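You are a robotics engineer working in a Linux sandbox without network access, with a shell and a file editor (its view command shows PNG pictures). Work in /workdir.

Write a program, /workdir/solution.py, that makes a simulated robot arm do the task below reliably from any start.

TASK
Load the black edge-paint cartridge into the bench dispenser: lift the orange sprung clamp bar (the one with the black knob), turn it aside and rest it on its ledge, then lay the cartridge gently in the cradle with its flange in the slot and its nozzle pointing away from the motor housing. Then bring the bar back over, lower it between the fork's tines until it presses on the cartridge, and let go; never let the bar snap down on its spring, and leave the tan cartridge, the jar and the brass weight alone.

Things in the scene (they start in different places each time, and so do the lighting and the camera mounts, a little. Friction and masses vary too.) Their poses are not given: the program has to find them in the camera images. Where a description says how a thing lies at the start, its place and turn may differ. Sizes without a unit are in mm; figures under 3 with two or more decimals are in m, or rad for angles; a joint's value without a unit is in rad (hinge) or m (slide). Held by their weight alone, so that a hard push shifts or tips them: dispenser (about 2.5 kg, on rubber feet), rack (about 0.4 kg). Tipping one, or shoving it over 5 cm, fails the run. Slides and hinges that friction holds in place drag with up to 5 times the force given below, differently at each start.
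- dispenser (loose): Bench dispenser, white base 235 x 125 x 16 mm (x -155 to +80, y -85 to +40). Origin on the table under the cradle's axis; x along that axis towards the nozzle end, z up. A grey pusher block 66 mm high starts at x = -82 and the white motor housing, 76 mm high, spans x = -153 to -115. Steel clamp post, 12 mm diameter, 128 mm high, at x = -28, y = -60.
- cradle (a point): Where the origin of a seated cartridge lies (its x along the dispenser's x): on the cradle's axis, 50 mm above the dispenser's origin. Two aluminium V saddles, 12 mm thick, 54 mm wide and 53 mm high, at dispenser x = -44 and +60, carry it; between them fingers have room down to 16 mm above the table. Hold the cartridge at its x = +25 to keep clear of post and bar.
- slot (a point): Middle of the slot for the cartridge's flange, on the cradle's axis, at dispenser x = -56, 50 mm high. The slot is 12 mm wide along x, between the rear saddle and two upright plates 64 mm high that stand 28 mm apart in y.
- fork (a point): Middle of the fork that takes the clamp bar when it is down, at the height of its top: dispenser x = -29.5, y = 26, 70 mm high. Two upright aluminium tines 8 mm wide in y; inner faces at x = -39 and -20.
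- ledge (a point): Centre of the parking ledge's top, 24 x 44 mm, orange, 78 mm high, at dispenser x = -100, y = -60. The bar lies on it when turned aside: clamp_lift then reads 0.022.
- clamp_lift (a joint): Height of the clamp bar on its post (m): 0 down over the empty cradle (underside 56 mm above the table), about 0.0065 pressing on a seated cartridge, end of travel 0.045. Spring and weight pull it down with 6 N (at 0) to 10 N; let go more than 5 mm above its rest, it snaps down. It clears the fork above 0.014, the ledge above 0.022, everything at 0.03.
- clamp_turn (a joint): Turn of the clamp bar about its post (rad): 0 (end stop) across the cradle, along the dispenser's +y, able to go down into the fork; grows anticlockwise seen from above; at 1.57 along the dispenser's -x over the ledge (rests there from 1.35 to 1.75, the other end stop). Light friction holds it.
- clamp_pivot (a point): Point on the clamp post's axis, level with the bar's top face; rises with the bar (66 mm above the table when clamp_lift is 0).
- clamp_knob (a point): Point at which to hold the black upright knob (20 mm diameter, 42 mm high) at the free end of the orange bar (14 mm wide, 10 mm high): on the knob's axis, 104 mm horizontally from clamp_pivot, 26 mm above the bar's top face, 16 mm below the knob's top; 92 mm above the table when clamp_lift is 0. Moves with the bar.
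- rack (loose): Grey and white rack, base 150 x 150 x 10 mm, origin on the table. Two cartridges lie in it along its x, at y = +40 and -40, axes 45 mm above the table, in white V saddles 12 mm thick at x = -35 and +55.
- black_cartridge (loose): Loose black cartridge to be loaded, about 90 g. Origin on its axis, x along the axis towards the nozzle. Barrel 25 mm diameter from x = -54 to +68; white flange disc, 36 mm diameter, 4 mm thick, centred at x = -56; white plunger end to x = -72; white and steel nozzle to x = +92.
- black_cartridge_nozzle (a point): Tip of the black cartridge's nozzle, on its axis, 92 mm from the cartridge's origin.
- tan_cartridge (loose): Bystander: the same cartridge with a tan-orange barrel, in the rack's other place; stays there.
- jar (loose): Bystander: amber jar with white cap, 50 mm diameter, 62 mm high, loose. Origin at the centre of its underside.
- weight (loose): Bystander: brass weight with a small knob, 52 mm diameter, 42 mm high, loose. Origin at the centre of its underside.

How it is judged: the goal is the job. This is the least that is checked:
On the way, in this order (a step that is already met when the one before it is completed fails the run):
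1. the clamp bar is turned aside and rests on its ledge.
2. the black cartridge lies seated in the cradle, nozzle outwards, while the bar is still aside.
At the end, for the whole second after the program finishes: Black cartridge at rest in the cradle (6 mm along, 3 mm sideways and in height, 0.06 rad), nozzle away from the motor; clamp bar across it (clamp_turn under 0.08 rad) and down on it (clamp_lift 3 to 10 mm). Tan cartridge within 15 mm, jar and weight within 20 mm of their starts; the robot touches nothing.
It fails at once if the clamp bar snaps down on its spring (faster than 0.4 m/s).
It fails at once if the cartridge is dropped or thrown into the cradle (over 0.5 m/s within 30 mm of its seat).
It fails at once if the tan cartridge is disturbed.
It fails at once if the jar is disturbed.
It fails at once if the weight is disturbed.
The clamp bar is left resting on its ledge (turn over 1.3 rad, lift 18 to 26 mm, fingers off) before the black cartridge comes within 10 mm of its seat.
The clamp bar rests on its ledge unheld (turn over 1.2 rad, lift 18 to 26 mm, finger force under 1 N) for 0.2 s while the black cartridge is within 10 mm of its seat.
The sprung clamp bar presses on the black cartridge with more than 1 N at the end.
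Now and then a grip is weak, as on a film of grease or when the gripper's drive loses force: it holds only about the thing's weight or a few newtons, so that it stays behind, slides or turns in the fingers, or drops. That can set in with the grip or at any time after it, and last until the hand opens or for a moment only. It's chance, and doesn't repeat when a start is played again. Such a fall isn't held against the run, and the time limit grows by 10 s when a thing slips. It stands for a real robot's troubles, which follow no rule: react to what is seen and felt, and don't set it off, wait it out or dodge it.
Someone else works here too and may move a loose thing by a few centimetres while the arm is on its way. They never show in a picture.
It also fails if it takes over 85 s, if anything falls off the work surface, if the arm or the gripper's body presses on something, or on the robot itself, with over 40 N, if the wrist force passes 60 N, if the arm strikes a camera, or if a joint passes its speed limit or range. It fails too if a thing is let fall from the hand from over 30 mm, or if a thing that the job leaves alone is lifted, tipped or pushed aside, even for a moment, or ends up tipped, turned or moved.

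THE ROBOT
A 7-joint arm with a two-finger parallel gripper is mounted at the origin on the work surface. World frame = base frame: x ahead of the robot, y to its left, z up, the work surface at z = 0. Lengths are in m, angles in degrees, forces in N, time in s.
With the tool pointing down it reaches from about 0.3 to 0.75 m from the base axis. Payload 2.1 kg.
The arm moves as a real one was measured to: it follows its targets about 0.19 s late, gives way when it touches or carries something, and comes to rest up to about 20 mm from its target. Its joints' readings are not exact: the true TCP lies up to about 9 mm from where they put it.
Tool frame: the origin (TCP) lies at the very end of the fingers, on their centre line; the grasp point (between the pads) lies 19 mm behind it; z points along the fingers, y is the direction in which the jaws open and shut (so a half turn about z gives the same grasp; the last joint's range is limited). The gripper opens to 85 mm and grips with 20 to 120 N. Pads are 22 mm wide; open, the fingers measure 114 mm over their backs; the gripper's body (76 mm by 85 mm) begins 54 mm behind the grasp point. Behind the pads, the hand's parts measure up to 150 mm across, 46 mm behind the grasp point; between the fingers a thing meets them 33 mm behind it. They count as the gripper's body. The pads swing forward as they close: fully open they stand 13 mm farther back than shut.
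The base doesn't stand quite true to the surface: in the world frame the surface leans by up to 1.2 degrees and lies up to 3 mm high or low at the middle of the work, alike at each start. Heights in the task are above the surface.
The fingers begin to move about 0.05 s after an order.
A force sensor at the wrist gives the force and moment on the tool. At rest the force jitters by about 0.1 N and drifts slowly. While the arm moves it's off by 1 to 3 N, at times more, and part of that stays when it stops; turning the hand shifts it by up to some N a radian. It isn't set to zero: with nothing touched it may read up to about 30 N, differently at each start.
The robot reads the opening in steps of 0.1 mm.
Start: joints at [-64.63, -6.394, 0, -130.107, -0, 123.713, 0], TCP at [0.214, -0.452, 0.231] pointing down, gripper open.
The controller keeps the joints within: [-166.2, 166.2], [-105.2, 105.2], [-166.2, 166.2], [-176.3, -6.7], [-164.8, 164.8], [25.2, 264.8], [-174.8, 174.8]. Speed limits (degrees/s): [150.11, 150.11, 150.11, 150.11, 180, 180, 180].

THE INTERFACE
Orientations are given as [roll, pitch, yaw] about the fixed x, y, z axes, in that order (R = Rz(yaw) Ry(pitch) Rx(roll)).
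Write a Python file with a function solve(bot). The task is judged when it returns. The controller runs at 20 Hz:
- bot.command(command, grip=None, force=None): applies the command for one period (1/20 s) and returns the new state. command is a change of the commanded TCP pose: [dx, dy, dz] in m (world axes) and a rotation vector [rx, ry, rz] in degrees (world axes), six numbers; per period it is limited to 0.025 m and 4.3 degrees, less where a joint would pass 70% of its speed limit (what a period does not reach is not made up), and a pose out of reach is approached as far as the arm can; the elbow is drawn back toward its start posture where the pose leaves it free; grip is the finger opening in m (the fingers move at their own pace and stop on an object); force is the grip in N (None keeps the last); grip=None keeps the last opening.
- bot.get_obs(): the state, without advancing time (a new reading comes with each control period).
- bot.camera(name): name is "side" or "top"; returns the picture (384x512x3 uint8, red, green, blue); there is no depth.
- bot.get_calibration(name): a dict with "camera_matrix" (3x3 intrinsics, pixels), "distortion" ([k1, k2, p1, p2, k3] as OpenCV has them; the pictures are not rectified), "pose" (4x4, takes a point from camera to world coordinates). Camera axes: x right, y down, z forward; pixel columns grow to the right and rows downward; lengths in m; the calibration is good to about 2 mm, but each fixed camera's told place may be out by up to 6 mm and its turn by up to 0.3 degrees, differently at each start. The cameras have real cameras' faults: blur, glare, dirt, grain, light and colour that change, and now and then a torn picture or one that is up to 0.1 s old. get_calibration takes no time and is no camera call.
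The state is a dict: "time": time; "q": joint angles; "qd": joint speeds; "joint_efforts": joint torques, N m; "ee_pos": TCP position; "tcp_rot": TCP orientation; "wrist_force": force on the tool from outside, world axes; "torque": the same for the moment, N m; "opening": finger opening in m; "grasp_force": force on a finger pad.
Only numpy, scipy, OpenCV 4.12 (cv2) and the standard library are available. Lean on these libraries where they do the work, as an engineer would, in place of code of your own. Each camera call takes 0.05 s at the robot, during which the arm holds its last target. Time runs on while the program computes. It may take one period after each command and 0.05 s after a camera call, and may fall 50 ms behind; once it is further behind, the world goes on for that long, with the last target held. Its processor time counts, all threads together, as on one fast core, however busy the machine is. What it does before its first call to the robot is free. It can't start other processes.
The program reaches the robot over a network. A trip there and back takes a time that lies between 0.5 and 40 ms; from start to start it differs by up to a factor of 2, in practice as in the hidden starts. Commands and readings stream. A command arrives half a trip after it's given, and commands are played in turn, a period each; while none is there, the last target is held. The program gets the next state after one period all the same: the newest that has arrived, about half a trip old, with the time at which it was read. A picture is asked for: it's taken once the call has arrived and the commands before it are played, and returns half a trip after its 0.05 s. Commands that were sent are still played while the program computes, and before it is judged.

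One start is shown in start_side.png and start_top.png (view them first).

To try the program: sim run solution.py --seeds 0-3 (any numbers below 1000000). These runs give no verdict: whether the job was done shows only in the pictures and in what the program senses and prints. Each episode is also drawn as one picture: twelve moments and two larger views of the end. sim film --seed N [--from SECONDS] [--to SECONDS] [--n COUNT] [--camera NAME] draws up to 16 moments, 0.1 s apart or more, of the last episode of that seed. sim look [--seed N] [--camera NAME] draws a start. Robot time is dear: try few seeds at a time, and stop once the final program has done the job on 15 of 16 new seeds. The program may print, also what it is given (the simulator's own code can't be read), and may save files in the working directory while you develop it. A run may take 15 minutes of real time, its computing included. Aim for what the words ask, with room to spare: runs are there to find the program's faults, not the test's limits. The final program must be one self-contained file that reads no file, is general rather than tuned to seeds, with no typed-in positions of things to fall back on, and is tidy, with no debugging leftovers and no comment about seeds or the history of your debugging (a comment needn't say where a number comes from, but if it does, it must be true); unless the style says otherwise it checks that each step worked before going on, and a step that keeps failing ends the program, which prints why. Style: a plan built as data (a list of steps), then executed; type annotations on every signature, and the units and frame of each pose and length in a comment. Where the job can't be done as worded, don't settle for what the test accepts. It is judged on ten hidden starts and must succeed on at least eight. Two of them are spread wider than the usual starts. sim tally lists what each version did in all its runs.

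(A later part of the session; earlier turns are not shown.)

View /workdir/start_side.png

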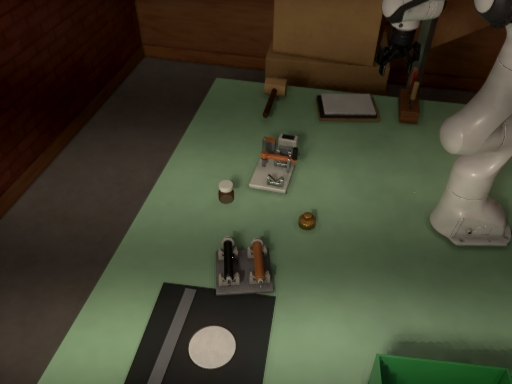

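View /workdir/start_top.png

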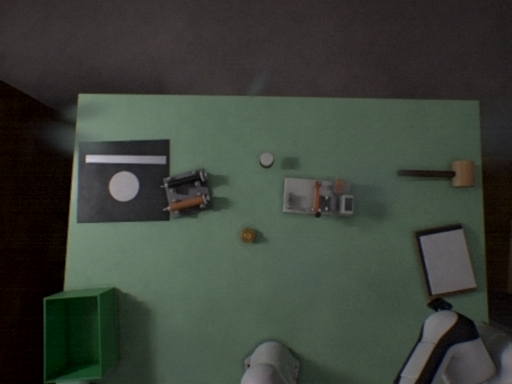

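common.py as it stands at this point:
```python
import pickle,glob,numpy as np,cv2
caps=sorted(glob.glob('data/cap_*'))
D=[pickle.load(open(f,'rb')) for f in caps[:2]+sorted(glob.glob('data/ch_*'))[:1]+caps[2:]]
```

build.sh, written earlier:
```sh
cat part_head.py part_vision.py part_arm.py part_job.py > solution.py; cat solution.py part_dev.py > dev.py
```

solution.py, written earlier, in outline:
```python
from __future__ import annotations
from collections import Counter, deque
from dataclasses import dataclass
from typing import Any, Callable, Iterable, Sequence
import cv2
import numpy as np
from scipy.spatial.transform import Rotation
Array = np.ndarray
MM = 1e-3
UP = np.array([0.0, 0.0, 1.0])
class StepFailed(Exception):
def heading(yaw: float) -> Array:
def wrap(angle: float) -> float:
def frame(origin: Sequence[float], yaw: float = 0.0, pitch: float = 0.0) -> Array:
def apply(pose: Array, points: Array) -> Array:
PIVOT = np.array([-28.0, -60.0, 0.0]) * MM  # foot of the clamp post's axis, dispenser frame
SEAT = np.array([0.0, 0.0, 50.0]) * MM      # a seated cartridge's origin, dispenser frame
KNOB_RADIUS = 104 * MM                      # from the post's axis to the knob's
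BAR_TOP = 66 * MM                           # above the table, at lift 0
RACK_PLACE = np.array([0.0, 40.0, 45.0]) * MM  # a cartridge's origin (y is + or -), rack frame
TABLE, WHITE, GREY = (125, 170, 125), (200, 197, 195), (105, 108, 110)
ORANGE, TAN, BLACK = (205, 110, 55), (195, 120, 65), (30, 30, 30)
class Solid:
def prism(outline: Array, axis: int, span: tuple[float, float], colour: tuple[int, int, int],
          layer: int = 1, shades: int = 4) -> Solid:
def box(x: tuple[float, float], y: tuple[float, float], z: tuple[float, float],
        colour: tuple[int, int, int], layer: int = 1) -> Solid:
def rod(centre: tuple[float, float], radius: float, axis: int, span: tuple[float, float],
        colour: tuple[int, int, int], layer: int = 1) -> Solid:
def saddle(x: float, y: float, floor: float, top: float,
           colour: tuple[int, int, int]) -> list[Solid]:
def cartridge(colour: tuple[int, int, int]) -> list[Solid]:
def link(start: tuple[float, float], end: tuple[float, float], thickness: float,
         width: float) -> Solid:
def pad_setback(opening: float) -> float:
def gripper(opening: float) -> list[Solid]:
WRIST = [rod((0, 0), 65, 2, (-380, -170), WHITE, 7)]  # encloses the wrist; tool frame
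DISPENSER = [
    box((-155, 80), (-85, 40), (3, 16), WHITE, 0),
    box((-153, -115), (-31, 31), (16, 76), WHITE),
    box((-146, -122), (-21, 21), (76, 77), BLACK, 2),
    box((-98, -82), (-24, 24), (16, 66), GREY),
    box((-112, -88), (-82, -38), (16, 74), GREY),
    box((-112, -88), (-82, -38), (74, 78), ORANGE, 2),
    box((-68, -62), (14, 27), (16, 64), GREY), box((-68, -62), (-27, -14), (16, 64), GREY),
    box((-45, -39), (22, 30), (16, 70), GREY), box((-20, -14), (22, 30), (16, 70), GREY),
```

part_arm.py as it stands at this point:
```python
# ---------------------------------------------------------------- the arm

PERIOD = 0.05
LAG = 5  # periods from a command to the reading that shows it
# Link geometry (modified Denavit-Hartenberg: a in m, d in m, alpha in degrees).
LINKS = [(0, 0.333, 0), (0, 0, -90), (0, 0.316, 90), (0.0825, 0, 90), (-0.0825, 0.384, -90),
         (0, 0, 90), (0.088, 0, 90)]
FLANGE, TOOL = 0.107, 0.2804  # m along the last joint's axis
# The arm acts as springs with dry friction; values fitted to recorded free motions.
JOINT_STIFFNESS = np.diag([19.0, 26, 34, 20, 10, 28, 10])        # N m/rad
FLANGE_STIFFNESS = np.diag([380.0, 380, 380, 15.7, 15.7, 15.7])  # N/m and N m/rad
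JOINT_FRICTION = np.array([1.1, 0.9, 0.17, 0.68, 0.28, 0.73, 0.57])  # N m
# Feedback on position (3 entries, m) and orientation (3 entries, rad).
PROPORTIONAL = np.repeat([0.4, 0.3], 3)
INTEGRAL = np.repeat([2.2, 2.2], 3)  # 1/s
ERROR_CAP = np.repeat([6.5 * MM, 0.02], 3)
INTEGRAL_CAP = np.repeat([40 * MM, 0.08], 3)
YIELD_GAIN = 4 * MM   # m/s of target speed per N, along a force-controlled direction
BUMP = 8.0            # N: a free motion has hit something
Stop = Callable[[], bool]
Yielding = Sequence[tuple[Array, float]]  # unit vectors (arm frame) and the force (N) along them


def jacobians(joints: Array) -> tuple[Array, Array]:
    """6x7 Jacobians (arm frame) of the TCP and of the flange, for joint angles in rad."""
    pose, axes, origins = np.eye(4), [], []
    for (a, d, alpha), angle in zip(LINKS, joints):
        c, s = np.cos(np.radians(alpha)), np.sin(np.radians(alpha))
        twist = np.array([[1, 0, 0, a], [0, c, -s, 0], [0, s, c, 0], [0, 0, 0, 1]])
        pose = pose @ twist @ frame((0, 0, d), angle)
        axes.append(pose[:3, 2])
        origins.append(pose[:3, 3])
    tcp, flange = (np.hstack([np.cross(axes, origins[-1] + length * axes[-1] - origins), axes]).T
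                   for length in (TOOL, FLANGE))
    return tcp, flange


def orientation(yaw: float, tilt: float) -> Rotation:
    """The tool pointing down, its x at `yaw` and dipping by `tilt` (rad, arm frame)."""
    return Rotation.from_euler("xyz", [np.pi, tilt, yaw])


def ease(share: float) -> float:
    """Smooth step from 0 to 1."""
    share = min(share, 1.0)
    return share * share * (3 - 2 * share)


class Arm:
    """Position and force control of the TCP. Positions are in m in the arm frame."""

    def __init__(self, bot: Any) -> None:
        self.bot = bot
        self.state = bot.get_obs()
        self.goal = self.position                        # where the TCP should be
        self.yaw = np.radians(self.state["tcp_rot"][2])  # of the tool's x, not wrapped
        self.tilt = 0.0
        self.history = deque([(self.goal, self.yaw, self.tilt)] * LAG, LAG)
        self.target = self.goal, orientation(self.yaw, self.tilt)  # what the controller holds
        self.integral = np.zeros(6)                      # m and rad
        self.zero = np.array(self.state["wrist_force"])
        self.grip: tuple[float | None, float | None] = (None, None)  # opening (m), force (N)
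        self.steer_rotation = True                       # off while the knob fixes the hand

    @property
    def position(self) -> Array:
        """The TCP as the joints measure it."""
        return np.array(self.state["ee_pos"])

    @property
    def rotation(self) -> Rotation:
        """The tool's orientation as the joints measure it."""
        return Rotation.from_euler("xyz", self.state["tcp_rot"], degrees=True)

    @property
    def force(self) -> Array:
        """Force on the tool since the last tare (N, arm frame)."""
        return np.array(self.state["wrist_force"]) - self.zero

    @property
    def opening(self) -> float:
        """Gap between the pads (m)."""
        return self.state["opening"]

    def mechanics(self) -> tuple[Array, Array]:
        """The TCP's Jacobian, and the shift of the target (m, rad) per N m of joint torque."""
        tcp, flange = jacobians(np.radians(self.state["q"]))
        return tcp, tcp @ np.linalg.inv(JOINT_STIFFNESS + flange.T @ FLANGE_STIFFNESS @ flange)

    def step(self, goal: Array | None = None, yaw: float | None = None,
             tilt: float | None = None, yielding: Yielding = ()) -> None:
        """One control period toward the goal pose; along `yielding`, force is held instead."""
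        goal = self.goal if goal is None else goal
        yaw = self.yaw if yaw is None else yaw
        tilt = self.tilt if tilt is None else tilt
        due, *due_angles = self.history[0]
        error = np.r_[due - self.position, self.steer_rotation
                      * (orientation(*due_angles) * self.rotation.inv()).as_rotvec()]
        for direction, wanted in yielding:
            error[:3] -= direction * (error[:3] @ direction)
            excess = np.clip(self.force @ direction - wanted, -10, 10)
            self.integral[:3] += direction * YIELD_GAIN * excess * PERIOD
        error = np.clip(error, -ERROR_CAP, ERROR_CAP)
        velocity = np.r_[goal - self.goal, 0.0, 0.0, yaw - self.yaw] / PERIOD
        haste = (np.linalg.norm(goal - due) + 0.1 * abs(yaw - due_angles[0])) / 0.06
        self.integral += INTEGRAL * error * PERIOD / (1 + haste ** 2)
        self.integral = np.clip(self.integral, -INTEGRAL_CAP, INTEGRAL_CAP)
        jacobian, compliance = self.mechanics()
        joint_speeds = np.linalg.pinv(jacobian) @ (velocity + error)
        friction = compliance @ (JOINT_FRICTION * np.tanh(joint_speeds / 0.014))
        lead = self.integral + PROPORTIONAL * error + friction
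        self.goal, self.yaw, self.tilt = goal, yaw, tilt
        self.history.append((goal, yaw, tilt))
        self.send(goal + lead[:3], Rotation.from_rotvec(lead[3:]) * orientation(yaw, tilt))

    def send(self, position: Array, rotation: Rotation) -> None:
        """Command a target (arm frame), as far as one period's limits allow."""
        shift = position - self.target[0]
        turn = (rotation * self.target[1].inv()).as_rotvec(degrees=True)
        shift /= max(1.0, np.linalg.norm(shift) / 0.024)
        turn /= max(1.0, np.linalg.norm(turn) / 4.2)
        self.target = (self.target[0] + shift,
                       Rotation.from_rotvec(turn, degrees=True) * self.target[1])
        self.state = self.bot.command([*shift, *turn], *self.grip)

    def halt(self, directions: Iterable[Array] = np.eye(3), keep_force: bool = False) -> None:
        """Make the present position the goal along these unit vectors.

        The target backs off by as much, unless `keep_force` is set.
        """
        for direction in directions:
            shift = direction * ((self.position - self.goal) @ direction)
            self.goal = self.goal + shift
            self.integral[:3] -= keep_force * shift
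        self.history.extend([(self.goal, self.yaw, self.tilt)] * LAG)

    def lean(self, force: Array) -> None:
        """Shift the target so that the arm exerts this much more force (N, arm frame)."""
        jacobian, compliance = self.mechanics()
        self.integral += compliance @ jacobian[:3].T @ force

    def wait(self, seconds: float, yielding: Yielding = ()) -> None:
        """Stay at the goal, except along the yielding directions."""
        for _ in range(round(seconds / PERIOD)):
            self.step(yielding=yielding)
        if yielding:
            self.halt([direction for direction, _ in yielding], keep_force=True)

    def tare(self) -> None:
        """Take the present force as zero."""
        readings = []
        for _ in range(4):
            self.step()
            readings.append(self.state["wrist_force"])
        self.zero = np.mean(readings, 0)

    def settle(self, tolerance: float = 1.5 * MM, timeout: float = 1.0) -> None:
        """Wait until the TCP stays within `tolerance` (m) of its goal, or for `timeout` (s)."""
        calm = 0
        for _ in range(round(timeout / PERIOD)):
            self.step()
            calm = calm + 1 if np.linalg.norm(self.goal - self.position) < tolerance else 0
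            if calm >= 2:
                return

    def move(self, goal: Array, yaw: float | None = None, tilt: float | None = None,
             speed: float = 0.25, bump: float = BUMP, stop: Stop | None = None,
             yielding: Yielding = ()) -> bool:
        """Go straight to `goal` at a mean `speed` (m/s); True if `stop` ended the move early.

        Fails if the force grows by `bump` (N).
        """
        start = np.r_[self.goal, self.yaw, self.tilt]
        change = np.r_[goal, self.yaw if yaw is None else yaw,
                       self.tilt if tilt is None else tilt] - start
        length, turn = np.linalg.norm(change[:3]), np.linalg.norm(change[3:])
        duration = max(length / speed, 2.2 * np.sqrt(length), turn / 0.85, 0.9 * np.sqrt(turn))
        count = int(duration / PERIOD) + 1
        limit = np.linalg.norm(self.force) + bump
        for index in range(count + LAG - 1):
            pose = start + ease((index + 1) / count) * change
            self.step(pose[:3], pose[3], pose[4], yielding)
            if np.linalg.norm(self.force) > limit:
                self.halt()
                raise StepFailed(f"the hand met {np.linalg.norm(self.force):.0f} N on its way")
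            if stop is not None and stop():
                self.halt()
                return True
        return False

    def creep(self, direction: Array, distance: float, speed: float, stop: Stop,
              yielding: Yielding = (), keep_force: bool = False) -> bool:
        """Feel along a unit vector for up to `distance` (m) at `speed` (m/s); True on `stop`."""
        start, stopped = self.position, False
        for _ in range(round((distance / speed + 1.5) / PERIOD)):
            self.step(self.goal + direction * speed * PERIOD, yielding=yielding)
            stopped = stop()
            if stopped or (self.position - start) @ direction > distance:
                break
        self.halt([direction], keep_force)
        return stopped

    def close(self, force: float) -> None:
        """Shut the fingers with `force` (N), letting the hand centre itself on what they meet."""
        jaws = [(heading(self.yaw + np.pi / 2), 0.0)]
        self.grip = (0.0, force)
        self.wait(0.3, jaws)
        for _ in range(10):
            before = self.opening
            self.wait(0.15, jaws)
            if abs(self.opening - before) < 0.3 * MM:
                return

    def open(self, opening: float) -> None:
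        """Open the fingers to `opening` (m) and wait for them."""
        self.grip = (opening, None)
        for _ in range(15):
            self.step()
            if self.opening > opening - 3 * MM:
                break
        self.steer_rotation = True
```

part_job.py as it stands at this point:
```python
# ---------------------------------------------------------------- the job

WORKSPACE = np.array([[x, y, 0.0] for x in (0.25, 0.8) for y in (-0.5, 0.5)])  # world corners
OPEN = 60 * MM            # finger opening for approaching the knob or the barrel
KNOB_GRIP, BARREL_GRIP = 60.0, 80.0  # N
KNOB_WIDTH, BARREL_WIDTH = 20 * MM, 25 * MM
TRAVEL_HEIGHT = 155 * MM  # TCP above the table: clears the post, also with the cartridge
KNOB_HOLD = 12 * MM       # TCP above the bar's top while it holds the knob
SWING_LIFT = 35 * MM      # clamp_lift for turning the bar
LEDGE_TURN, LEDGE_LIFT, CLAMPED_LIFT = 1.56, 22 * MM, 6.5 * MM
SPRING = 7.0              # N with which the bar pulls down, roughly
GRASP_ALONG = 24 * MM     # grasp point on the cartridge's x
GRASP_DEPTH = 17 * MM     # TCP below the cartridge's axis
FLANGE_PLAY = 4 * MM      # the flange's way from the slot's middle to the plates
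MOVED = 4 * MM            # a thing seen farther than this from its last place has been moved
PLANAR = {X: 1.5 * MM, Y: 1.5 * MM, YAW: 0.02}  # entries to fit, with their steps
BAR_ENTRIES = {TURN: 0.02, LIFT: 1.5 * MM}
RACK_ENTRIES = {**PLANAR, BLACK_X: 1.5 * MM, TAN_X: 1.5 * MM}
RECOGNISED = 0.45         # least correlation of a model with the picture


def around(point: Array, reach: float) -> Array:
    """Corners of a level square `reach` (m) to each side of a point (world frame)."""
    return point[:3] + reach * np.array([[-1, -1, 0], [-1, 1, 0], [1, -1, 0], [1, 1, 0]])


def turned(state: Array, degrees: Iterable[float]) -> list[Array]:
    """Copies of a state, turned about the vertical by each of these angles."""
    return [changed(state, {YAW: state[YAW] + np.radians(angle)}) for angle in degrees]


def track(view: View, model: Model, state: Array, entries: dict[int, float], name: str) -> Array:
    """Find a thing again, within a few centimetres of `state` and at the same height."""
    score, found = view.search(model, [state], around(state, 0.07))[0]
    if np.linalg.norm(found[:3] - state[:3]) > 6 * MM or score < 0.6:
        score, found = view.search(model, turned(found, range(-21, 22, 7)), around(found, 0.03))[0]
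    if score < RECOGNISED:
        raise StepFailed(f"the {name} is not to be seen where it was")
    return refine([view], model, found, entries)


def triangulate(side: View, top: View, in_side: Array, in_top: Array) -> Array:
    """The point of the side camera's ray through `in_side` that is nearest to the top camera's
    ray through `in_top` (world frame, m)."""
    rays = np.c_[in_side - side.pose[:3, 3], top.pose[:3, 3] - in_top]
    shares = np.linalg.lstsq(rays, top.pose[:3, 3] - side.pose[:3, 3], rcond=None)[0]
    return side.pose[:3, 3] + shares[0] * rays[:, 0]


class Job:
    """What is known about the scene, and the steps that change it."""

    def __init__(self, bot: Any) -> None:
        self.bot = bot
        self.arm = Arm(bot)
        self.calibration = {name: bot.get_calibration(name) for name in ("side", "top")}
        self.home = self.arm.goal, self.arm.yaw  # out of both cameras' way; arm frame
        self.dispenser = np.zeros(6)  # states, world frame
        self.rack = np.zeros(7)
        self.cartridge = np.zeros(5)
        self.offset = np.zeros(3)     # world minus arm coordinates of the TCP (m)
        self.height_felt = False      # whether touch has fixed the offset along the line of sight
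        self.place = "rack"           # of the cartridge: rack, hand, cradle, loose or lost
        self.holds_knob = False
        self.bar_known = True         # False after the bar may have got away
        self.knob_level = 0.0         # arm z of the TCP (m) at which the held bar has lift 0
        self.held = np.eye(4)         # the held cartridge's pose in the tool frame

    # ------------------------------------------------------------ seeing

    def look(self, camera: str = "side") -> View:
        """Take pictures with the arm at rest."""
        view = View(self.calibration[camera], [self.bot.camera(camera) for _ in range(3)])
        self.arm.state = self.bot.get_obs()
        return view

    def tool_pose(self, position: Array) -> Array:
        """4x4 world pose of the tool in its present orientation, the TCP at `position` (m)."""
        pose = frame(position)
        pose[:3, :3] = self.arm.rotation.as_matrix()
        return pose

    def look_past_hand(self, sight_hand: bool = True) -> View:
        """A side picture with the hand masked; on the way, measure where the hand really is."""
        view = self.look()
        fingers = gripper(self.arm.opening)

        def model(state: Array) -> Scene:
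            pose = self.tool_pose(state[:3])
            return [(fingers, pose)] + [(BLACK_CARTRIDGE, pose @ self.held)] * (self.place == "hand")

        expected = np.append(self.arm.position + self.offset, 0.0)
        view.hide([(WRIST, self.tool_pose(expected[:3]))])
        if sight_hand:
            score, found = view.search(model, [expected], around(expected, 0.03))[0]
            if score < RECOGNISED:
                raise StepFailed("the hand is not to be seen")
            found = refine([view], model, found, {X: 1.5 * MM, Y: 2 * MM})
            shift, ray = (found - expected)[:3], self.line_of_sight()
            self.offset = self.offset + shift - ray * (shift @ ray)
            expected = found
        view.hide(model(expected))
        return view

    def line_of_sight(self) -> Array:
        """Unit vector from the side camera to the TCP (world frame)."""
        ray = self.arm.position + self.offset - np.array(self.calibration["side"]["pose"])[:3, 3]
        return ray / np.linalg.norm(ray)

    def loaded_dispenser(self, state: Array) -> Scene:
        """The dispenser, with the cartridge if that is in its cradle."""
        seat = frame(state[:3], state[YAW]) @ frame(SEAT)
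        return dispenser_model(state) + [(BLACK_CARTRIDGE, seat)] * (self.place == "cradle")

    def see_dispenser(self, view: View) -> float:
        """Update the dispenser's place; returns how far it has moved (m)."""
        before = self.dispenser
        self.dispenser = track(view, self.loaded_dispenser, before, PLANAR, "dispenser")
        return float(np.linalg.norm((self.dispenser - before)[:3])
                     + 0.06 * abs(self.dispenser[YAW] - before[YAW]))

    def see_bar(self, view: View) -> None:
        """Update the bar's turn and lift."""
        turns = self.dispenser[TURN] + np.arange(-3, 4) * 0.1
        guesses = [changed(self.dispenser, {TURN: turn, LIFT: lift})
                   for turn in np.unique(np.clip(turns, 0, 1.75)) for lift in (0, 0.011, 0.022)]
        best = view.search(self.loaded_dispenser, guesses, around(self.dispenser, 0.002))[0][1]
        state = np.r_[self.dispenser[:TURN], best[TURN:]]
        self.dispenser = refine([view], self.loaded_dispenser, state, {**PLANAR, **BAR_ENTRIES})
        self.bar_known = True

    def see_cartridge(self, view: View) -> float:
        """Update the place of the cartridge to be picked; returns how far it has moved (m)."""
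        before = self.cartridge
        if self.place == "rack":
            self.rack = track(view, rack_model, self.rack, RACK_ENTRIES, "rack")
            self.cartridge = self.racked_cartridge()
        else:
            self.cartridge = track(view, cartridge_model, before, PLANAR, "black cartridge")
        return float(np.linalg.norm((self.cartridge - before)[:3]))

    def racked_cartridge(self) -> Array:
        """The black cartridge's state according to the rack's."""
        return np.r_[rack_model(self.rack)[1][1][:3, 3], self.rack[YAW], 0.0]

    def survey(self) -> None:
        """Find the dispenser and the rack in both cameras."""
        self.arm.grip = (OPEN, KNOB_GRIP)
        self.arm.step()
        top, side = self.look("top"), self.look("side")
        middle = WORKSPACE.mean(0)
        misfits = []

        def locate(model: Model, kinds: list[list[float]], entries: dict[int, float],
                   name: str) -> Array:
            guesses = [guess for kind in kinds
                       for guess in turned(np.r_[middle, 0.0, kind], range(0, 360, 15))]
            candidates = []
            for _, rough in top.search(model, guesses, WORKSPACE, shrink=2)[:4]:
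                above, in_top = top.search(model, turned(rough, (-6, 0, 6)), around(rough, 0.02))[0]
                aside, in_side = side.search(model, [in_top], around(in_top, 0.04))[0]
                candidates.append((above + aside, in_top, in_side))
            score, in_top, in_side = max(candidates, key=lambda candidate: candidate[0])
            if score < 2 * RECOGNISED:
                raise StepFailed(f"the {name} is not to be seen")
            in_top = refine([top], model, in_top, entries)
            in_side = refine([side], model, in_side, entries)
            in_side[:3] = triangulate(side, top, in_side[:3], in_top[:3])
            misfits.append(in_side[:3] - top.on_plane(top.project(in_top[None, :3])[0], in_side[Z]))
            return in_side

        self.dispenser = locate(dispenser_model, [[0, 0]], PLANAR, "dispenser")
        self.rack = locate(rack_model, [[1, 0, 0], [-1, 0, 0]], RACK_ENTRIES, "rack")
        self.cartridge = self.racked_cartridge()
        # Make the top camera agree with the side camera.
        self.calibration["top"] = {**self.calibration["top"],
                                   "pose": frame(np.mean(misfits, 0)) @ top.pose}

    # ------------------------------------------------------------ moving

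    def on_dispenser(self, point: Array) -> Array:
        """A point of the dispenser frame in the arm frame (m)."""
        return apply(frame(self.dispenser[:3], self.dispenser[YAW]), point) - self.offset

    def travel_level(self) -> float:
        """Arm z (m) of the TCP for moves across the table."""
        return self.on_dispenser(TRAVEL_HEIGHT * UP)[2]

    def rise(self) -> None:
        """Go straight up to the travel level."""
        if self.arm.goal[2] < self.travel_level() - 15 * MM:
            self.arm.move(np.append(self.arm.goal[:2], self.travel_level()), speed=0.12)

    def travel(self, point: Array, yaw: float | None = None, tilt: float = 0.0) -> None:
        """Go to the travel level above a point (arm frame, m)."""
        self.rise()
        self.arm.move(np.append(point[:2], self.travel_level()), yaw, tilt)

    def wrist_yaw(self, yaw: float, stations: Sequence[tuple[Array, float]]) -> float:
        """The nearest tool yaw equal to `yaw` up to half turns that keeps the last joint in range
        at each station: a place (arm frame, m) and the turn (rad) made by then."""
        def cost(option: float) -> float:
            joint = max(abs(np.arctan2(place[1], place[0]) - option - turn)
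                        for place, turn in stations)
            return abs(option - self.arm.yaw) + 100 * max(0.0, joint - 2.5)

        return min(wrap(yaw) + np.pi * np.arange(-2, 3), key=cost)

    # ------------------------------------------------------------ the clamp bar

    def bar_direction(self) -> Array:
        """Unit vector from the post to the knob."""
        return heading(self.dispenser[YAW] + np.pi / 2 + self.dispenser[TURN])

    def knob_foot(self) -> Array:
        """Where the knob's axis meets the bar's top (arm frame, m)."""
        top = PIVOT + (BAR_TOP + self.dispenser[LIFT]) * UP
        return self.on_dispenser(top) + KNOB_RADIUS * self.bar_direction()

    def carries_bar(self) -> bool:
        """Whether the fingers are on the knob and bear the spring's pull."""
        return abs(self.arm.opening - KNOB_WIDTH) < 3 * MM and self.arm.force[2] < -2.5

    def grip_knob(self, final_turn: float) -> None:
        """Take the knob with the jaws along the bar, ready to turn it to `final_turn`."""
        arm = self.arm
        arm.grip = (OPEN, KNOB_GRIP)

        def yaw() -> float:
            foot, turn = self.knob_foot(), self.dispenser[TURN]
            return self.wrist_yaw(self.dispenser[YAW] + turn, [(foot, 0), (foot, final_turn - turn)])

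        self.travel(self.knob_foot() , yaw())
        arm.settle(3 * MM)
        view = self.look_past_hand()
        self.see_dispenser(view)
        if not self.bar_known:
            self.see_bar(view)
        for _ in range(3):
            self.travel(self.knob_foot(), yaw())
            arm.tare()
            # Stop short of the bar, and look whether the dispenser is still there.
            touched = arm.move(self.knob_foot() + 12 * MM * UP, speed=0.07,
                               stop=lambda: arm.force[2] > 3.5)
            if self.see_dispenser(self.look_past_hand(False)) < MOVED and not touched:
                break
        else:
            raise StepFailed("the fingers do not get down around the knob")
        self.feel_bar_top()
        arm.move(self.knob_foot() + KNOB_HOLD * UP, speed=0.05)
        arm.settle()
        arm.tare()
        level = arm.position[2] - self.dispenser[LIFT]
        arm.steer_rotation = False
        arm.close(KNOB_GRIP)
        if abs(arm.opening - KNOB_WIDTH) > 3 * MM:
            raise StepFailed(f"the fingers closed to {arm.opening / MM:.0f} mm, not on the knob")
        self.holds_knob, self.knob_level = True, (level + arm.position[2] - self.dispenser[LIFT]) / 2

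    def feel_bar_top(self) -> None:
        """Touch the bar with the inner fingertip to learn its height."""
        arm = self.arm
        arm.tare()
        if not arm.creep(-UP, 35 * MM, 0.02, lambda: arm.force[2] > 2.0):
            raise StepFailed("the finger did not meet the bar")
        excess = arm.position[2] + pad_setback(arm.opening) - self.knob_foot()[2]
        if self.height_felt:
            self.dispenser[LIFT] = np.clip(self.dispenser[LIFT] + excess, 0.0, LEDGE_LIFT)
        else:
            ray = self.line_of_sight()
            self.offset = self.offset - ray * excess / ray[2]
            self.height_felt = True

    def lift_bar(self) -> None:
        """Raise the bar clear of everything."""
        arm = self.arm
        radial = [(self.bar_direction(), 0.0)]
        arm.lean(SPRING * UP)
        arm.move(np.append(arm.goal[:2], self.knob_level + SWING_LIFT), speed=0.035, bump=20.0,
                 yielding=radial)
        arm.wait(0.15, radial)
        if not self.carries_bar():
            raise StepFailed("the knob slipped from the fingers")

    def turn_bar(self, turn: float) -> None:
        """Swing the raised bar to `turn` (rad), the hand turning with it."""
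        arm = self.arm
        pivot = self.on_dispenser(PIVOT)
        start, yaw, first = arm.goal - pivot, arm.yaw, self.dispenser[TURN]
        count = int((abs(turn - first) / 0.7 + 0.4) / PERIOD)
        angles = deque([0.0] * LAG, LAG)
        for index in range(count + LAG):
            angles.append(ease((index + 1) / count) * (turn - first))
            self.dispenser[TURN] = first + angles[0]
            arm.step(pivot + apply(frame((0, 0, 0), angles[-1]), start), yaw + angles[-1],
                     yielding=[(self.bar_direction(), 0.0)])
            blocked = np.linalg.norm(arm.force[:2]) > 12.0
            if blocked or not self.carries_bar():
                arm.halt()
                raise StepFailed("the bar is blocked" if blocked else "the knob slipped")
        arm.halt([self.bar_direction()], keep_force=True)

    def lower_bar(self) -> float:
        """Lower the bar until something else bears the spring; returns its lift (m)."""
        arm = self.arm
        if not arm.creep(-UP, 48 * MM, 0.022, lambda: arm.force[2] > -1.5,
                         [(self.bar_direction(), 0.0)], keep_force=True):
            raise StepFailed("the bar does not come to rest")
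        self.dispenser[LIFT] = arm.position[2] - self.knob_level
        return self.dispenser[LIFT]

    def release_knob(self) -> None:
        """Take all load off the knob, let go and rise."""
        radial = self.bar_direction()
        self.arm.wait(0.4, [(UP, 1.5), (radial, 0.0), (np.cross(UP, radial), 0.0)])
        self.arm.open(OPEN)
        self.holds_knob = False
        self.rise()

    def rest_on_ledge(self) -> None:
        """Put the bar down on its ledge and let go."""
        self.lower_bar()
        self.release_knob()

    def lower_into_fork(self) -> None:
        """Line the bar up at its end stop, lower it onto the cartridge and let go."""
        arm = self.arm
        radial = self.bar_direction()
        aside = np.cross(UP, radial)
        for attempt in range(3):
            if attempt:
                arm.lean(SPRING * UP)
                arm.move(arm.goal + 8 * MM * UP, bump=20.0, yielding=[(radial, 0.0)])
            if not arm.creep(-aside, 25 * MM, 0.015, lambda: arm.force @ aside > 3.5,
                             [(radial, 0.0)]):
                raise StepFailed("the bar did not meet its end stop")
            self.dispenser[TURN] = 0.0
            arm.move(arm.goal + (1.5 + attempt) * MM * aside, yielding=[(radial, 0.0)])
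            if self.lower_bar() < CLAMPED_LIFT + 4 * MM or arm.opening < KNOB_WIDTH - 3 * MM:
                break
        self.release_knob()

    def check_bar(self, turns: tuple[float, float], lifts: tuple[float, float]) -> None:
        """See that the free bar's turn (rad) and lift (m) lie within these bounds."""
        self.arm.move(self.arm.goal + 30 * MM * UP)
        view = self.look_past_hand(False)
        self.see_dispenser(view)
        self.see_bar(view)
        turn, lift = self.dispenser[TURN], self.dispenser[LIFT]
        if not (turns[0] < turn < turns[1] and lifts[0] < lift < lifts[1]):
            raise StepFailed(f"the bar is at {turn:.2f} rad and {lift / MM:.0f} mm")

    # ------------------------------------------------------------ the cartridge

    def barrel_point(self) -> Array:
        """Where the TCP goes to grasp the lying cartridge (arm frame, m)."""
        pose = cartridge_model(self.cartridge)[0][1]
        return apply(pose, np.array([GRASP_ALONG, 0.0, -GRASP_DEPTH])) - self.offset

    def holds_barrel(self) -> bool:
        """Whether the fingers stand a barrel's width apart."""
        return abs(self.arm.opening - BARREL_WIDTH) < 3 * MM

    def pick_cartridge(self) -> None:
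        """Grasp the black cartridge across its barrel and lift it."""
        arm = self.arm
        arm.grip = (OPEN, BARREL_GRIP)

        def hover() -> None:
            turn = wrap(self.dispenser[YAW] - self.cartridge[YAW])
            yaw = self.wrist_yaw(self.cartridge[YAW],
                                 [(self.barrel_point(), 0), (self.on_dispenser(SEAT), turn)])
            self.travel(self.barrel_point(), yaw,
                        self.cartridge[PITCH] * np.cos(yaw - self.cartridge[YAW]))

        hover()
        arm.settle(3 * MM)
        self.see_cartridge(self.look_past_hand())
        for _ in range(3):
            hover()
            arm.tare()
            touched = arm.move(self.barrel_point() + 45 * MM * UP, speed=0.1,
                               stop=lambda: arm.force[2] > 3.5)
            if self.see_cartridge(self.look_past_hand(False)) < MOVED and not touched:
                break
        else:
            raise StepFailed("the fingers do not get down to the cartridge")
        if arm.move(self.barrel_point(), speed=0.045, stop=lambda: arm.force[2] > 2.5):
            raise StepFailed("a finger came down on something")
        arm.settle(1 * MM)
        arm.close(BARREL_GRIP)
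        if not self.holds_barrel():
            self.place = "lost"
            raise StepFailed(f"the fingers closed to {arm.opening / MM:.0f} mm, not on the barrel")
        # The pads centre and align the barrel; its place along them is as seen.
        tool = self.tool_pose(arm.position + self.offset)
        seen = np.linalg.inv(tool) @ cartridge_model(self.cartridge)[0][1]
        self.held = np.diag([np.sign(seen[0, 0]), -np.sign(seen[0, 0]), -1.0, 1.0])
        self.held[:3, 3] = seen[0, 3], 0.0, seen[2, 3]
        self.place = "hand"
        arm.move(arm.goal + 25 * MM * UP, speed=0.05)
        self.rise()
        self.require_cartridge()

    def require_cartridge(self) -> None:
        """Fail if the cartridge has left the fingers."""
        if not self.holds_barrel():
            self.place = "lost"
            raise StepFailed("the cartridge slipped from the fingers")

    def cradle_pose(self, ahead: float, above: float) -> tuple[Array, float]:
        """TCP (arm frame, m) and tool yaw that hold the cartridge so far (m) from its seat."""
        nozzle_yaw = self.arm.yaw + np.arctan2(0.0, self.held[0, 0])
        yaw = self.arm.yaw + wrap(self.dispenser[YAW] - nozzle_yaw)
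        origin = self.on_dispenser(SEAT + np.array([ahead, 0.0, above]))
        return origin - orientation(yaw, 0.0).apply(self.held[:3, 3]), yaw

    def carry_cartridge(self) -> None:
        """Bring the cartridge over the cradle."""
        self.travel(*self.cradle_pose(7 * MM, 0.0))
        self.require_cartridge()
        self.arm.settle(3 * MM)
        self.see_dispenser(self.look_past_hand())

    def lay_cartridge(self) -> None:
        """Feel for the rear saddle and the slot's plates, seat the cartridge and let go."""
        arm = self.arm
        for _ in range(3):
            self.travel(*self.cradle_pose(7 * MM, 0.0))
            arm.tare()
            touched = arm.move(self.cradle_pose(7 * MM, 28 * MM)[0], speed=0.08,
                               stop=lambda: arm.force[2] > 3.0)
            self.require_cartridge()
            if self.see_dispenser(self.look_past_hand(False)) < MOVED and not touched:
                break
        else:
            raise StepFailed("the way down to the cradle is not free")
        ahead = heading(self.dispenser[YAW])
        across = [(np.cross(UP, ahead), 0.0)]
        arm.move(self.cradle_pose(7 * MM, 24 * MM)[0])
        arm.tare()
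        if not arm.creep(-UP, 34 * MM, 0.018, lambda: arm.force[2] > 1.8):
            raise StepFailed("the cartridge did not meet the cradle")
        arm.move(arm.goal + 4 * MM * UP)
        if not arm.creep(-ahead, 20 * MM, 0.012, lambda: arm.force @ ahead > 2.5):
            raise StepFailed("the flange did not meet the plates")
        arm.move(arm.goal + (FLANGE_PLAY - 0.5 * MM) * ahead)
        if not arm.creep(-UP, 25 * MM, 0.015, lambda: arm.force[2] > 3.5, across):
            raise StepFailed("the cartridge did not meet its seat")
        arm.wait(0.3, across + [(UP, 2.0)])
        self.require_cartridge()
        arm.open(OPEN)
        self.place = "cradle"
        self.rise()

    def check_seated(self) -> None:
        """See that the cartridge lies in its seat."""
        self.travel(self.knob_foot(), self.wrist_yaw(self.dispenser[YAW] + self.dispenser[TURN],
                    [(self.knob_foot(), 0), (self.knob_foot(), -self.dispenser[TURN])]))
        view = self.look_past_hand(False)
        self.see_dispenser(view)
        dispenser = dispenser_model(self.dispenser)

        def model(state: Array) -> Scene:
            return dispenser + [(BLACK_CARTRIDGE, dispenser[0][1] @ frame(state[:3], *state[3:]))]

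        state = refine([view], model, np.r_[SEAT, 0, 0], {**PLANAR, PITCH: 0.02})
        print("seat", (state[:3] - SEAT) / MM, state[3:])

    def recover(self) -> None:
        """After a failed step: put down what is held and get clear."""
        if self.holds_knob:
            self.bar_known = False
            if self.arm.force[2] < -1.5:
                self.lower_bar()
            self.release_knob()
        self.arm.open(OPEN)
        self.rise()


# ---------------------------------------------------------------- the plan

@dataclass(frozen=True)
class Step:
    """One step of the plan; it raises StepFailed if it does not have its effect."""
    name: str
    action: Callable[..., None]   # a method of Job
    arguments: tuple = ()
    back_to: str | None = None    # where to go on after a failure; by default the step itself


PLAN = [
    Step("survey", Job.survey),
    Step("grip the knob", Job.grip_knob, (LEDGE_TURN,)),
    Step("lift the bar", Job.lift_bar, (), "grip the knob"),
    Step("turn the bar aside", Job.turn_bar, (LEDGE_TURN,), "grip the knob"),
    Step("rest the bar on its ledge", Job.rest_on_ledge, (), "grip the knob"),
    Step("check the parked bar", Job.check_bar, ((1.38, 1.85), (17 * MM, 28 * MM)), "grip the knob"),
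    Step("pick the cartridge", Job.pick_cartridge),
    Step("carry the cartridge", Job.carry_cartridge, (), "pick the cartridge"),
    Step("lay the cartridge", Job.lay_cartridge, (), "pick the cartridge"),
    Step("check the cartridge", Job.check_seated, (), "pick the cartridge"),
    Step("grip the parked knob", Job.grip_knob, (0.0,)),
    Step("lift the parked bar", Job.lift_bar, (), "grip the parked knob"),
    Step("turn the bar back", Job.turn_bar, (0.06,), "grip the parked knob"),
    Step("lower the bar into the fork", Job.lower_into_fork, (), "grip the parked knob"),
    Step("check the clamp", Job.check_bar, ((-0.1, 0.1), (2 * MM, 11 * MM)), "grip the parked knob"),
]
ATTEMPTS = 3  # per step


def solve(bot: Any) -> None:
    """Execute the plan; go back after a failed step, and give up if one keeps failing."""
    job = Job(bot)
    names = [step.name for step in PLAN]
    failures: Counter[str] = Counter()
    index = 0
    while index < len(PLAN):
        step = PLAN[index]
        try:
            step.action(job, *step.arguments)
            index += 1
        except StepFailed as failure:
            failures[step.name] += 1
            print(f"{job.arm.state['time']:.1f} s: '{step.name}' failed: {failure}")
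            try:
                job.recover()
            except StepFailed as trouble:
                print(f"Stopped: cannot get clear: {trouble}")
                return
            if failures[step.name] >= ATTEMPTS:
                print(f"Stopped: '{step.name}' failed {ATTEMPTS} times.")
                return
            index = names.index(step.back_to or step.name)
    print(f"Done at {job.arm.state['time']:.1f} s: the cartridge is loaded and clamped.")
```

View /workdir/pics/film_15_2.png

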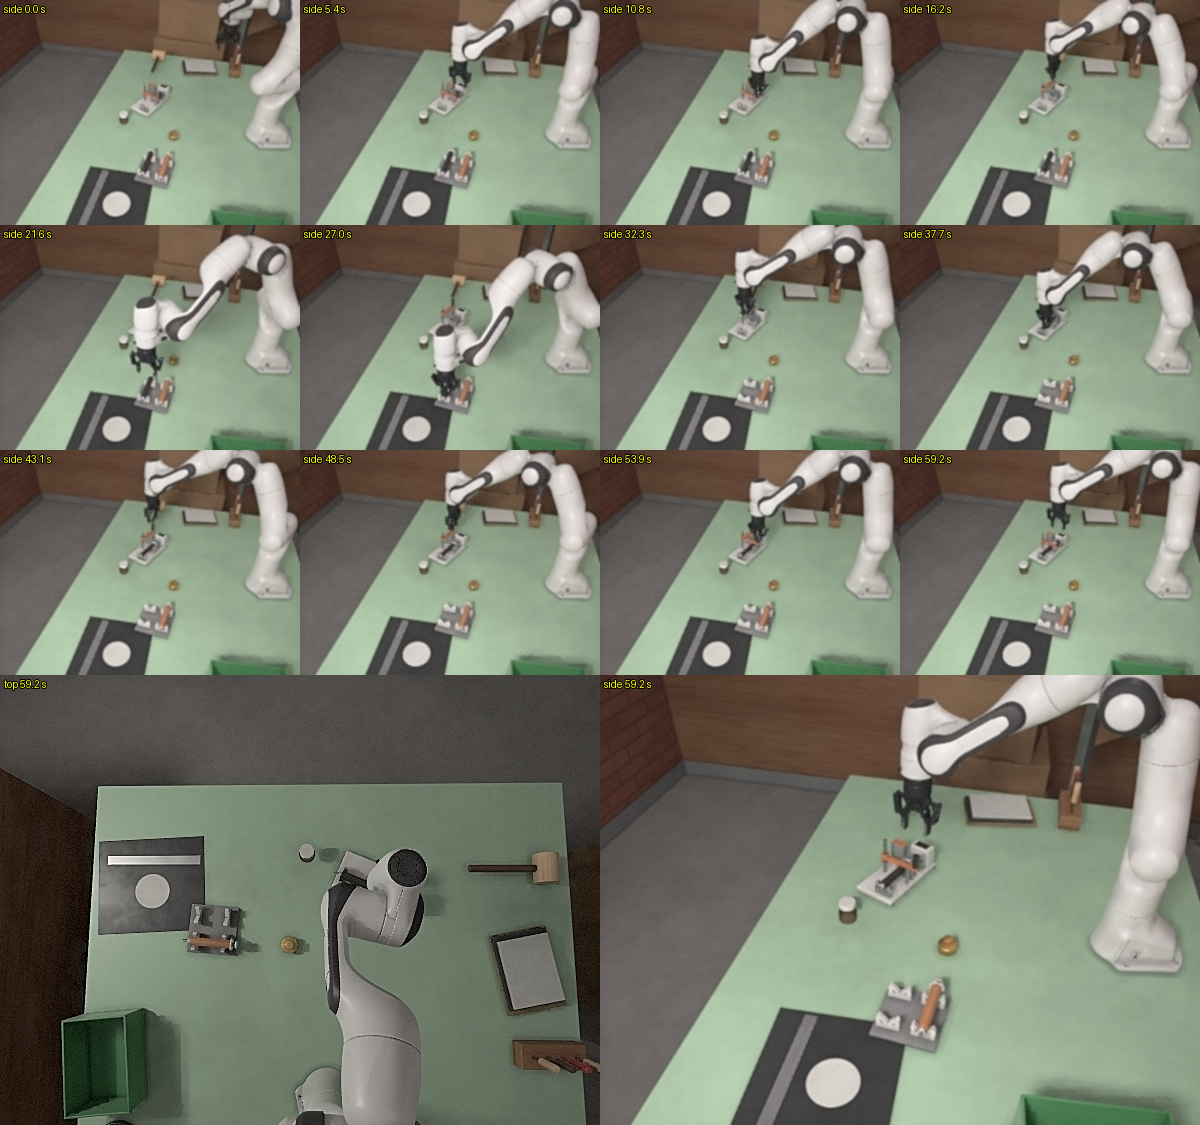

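```bash
cd /workdir; python3 - <<'E'
def sub(fn,pairs):
    s=open(fn).read()
    for a,b in pairs:
        assert s.count(a)==1,(s.count(a),a)
        s=s.replace(a,b)
    open(fn,'w').write(s)
open('sub.py','w').write('''def sub(fn,pairs):
    s=open(fn).read()
    for a,b in pairs:
        assert s.count(a)==1,(s.count(a),a)
        s=s.replace(a,b)
    open(fn,'w').write(s)
def between(fn,a,b,new):
    s=open(fn).read();i=s.index(a);j=s.index(b,i);open(fn,'w').write(s[:i]+new+s[j:])
''')
from sub import *
sub('part_arm.py',[("speed: float = 0.25, bump","speed: float = 0.32, bump"),("2.2 * np.sqrt(length), turn / 0.85","2.0 * np.sqrt(length), turn / 0.9")])
sub('part_job.py',[
("KNOB_WIDTH, BARREL_WIDTH = 20 * MM, 25 * MM\n","KNOB_WIDTH, BARREL_WIDTH = 19 * MM, 23.5 * MM  # as read with the pads pressed in\nWIDTH_TOLERANCE = 3.5 * MM\n"),
("WORKSPACE = np.array([[x, y, 0.0] for x in (0.25, 0.8) for y in (-0.5, 0.5)])  # world corners\n","WORKSPACE = np.array([[x, y, 0.0] for x in (0.25, 0.8) for y in (-0.5, 0.5)])  # world corners\nLOOKOUT = np.array([0.33, 0.0, 0.26])  # arm frame: the TCP here leaves both cameras a free view\n"),
("        self.home = self.arm.goal, self.arm.yaw  # out of both cameras' way; arm frame\n",""),
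("        self.held = np.eye(4) ","        self.drag = 0.0               # N against the last turn of the bar\n        self.held = np.eye(4) "),
("abs(self.arm.opening - KNOB_WIDTH) < 3 * MM and","abs(self.arm.opening - KNOB_WIDTH) < WIDTH_TOLERANCE and"),
("abs(arm.opening - KNOB_WIDTH) > 3 * MM","abs(arm.opening - KNOB_WIDTH) > WIDTH_TOLERANCE"),
("arm.opening < KNOB_WIDTH - 3 * MM","arm.opening < KNOB_WIDTH - WIDTH_TOLERANCE"),
("BARREL_WIDTH) < 3 * MM","BARREL_WIDTH) < WIDTH_TOLERANCE"),
("arm.force @ aside > 3.5","arm.force @ aside > self.drag + 4"),
("(1.5 + attempt) * MM","(2 + attempt) * MM"),
("        angles = deque([0.0] * LAG, LAG)\n","        angles = deque([0.0] * LAG, LAG)\n        drags = []\n"),
("            blocked = np","            drags.append(np.sign(first - turn) * arm.force @ np.cross(UP, self.bar_direction()))\n            blocked = np"),
("        arm.halt([self.bar_direction()], keep_force=True)\n","        arm.halt([self.bar_direction()], keep_force=True)\n        self.drag = float(np.clip(np.median(drags[count * 2 // 3:count]), 0.0, 6.0))\n"),
("        self.arm.move(self.arm.goal + 30 * MM * UP)\n",""),
("        self.holds_knob = False\n        self.rise()","        self.holds_knob = False\n        self.arm.move(np.append(self.arm.goal[:2], self.travel_level() + 20 * MM))"),
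("        arm.move(arm.goal + 25 * MM * UP, speed=0.05)\n        self.rise()\n","        self.rise(0.09)\n"),
("def rise(self) -> None:\n        \"\"\"Go straight up to the travel level.","def rise(self, speed: float = 0.15) -> None:\n        \"\"\"Go straight up to the travel level at `speed` (m/s)."),
("self.travel_level()), speed=0.12)","self.travel_level()), speed=speed)"),
("        self.arm.move(np.append(point[:2], self.travel_level()), yaw, tilt)\n","""        arm, goal = self.arm, np.append(point[:2], self.travel_level())
        there = (np.linalg.norm((goal - arm.goal)[:2]) < 5 * MM
                 and np.hypot(yaw - arm.yaw, tilt - arm.tilt) < 0.03)
        if not there:
            arm.move(goal, yaw, tilt)
"""),
("yaw: float | None = None, tilt: float = 0.0","yaw: float, tilt: float = 0.0"),
("self.knob_foot() , yaw()","self.knob_foot(), yaw()"),
("        if not self.bar_known:\n","        unsure = not (self.bar_known and self.height_felt)\n        if not self.bar_known:\n"),
("arm.move(self.knob_foot() + 12 * MM * UP, speed=0.07,","arm.move(self.knob_foot() + KNOB_HOLD * UP, yaw(), speed=0.07,"),
("        self.feel_bar_top()\n        arm.move(self.knob_foot() + KNOB_HOLD * UP, speed=0.05)\n        arm.settle()\n        arm.tare()\n        level = arm.position[2] - self.dispenser[LIFT]\n","        if unsure:\n            self.feel_bar_top()\n            arm.move(self.knob_foot() + KNOB_HOLD * UP, speed=0.05)\n        arm.settle(2 * MM, 0.6)\n        arm.tare()\n"),
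("(level + arm.position[2] - self.dispenser[LIFT]) / 2","arm.position[2] - self.dispenser[LIFT]"),
("""self.barrel_point() + 45 * MM * UP, speed=0.1,""","""self.barrel_point() + 45 * MM * UP, *angles(), speed=0.1,"""),
("""        def hover() -> None:
""","""        def angles() -> tuple[float, float]:
"""),
("""            self.travel(self.barrel_point(), yaw,
                        self.cartridge[PITCH] * np.cos(yaw - self.cartridge[YAW]))

        hover()
""","""            return yaw, np.clip(self.cartridge[PITCH], -0.4, 0.4) * np.cos(yaw - self.cartridge[YAW])

        self.travel(self.barrel_point(), *angles())
"""),
("            hover()\n","            self.travel(self.barrel_point(), *angles())\n"),
("arm.move(self.cradle_pose(7 * MM, 28 * MM)[0], speed=0.08,","arm.move(*self.cradle_pose(7 * MM, 24 * MM), speed=0.08,"),
("        arm.move(self.cradle_pose(7 * MM, 24 * MM)[0])\n",""),
("    def survey(self)",'''    def find_cartridge(self) -> None:
        """Stand back and search the whole workspace for the black cartridge."""
        self.arm.move(LOOKOUT, np.clip(self.arm.yaw, -1.6, 1.6), 0.0)
        self.arm.wait(0.2)
        self.cartridge = seek_cartridge(self.look("side"), self.look("top"),
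                                        (self.dispenser[Z] + self.rack[Z]) / 2)
        miss = self.cartridge - self.racked_cartridge()
        racked = np.linalg.norm(miss[:3]) < 12 * MM and np.hypot(wrap(miss[YAW]), miss[PITCH]) < 0.07
        self.place = "rack" if racked else "loose"

    def survey(self)'''),
("class Job:",'''def seek_cartridge(side: View, top: View, table: float) -> Array:
    """The state of the black cartridge, wherever it lies; `table` is the table's world z (m)."""
    guesses = turned(np.r_[WORKSPACE.mean(0)[:2], table + 30 * MM, 0, 0], range(0, 360, 12))
    candidates = []
    for _, rough in top.search(cartridge_model, guesses, WORKSPACE, shrink=2)[:8]:
        nearby = turned(rough, (-5, 0, 5, 175, 180, 185))
        for above, in_top in top.search(cartridge_model, nearby, around(rough, 0.03))[:4]:
            pixel = top.project(in_top[None, :3])[0]
            ray = np.array([top.on_plane(pixel, table + height) for height in (5 * MM, 70 * MM)])
            aside, in_side = side.search(cartridge_model, [in_top], np.vstack([ray - 3 * MM, ray + 3 * MM]))[0]
            place = triangulate(side, top, in_side[:3], in_top[:3])
            candidates.append((above + aside, np.r_[place, in_top[3:]]))
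    score, state = max(candidates, key=lambda candidate: candidate[0])
    seek_cartridge.dbg = score, max([s for s, c in candidates if abs(wrap(c[3]-state[3]))>1 and np.linalg.norm(c[:2]-state[:2])<.04]+[0]), max([s for s, c in candidates if np.linalg.norm(c[:2]-state[:2])>.04]+[0])
    if score < 2 * RECOGNISED:
        raise StepFailed("the black cartridge is not to be seen")
    return refine([side, top], cartridge_model, state, {**PLANAR, Z: 2 * MM, PITCH: 0.03}, 9)


class Job:'''),
("        arm.grip = (OPEN, BARREL_GRIP)\n","        if self.place == \"hand\":\n            return\n        arm.grip = (OPEN, BARREL_GRIP)\n        if self.place == \"lost\":\n            self.find_cartridge()\n"),
("            self.release_knob()\n        self.arm.open(OPEN)\n","            self.release_knob()\n        if self.place != \"hand\":\n            self.arm.open(OPEN)\n"),
("        print(\"seat\", (state[:3] - SEAT) / MM, state[3:])","        print(\"seat\", (state[:3] - SEAT) / MM, state[3:]*1e3)"),
("""            raise StepFailed(f"the bar is at {turn:.2f} rad and {lift / MM:.0f} mm")
""","""            raise StepFailed(f"the bar is at {turn:.2f} rad and {lift / MM:.0f} mm")
        self.dispenser[LIFT] = np.mean(lifts)
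"""),
("(17 * MM, 28 * MM)","(17 * MM, 27 * MM)"),
])
E
sh build.sh; cat > ts.py <<'E'
from common import *
from solution import *
import time
class B:
    def __init__(s,d): s.d=d;s.i=0
    def get_obs(s): return s.d['obs']
    def command(s,*a): return s.d['obs']
    def get_calibration(s,n): return s.d[n+'_cal']
    def camera(s,n): s.i+=1;return s.d[n][s.i%3]
if __name__=='__main__':
  for n,d in enumerate(D):
    j=Job(B(d));j.survey();t=time.process_time()
    c=seek_cartridge(j.look(),j.look('top'),(j.rack[2]+j.dispenser[2])/2);t=time.process_time()-t
    b=refine([j.look('top'),j.look()],dispenser_model,j.dispenser,BAR_ENTRIES)
    e=c-j.cartridge;print(n,np.round(seek_cartridge.dbg,2),(e[:3]*1e3).round(1),np.round([wrap(e[3]),e[4]],3),'%.2f'%t,'bar',b[4:].round(4),'z',(j.dispenser[2]*1e3).round(1),(j.rack[2]*1e3).round(1))
E
OMP_NUM_THREADS=1 python3 ts.py; sim run dev.py --seeds 0-1; sim run dev.py --seeds 5;sim run dev.py --seeds 9; sim run dev.py --seeds 12
```

```text
0 [1.41 1.35 1.29] [ 152.7 -840.9  -28.9] [ 2.672 -0.466] 0.80 bar [-0.0043  0.0027] z -17.2 -2.8
1 [1.4  1.32 1.26] [ 148.3 -782.3  -22.5] [ 2.979 -0.442] 0.84 bar [0.0222 0.0005] z 0.3 11.1
2 [1.39 1.33 0.95] [ 146.6 -834.4  -23.4] [-3.134 -0.312] 0.81 bar [0.0103 0.0009] z -8.9 -3.5
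3 [1.39 1.34 1.15] [ 3.5  9.7 -9.9] [ 3.126 -0.107] 0.83 bar [-0.0006  0.0014] z -9.7 0.6
4 [1.46 1.37 1.38] [ 1.  -2.4 -1.9] [ 0.002 -0.011] 0.75 bar [0.0094 0.0003] z -6.1 -0.6
5 [1.46 1.45 1.39] [ 9.3  9.7 -3.8] [ 3.135 -0.011] 0.77 bar [0.0087 0.002 ] z -8.1 -1.1
6 [1.49 1.44 1.38] [0.2 0.5 0.5] [-0.    -0.006] 0.76 bar [ 0.0026 -0.0002] z -5.5 -4.4
7 [1.46 1.45 1.35] [ 0.9 -3.6 -5.7] [ 0.003 -0.021] 0.74 bar [-0.0115  0.0017] z -9.5 -0.4
8 [1.57 1.56 1.37] [ 0.4 -5.  -5. ] [ 0.007 -0.016] 0.76 bar [-0.0049 -0.0002] z 0.7 8.0
9 [1.42 1.37 1.4 ] [ 0.7 -2.9 -2. ] [-0.005 -0.02 ] 0.77 bar [0.0237 0.0013] z -23.2 -9.6
10 [1.52 1.51 1.24] [ 1.  -4.9 -5. ] [ 0.002 -0.009] 0.75 bar [0.0022 0.0013] z -12.9 -3.9
11 [1.43 1.32 1.1 ] [ 239.2 -777.9   -8.6] [ 3.116 -0.443] 0.78 bar [ 0.0327 -0.0006] z 1.0 6.1
12 [1.47 1.44 1.28] [ 0.1 -1.4 -2.4] [ 0.    -0.009] 0.79 bar [0.0121 0.0007] z -2.3 0.7
seed 0: ran (50.28 s, 3.38 s of it while the program computed)
  peaks (forces smoothed over 0.04 s; joint_speed as a share of its limit): {'wrist_N': 10.68, 'joint_speed': 0.61}
  printed:
    seat [ 1.1 -0.3  0. ] [ 12.6 -13.5]
    Done at 48.5 s: the cartridge is loaded and clamped.
    data/run_1799215385.396.pkl
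seed 1: ran (56.93 s, 3.7 s of it while the program computed)
  peaks (forces smoothed over 0.04 s; joint_speed as a share of its limit): {'wrist_N': 10.7, 'joint_speed': 0.37}
  printed:
    seat [-4.2  0.1  0. ] [ -6.4 -28.3]
    Done at 55.1 s: the cartridge is loaded and clamped.
    data/run_1799215390.780.pkl
seed 0 drawn, picture: /workdir/pics/film_17_0.png
seed 1 drawn, picture: /workdir/pics/film_17_1.png
2 run
seed 5: ran (41.54 s, 3.38 s of it while the program computed)
  peaks (forces smoothed over 0.04 s; joint_speed as a share of its limit): {'wrist_N': 9.81, 'joint_speed': 0.52}
  printed:
    31.0 s: 'lay the cartridge' failed: the dispenser is not to be seen where it was
    35.0 s: 'lay the cartridge' failed: the dispenser is not to be seen where it was
    39.1 s: 'lay the cartridge' failed: the dispenser is not to be seen where it was
    Stopped: 'lay the cartridge' failed 3 times.
    data/run_1799215443.162.pkl
seed 5 drawn, picture: /workdir/pics/film_18_5.png
1 run
seed 9: ran (50.78 s, 3.09 s of it while the program computed)
  peaks (forces smoothed over 0.04 s; joint_speed as a share of its limit): {'wrist_N': 10.15, 'joint_speed': 0.66}; upsets: ['dispenser was moved 22 mm at 3.3 s']
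  printed:
    seat [1.1 0.6 0. ] [  8.5 -10.1]
    Done at 49.0 s: the cartridge is loaded and clamped.
    data/run_1799215506.092.pkl
seed 9 drawn, picture: /workdir/pics/film_19_9.png
1 run
seed 12: ran (42.17 s, 3.24 s of it while the program computed)
  peaks (forces smoothed over 0.04 s; joint_speed as a share of its limit): {'wrist_N': 10.0, 'joint_speed': 0.59}
  printed:
    32.1 s: 'lay the cartridge' failed: the dispenser is not to be seen where it was
    36.1 s: 'lay the cartridge' failed: the dispenser is not to be seen where it was
    39.7 s: 'lay the cartridge' failed: the dispenser is not to be seen where it was
    Stopped: 'lay the cartridge' failed 3 times.
    data/run_1799215557.826.pkl
seed 12 drawn, picture: /workdir/pics/film_20_12.png
1 run
```

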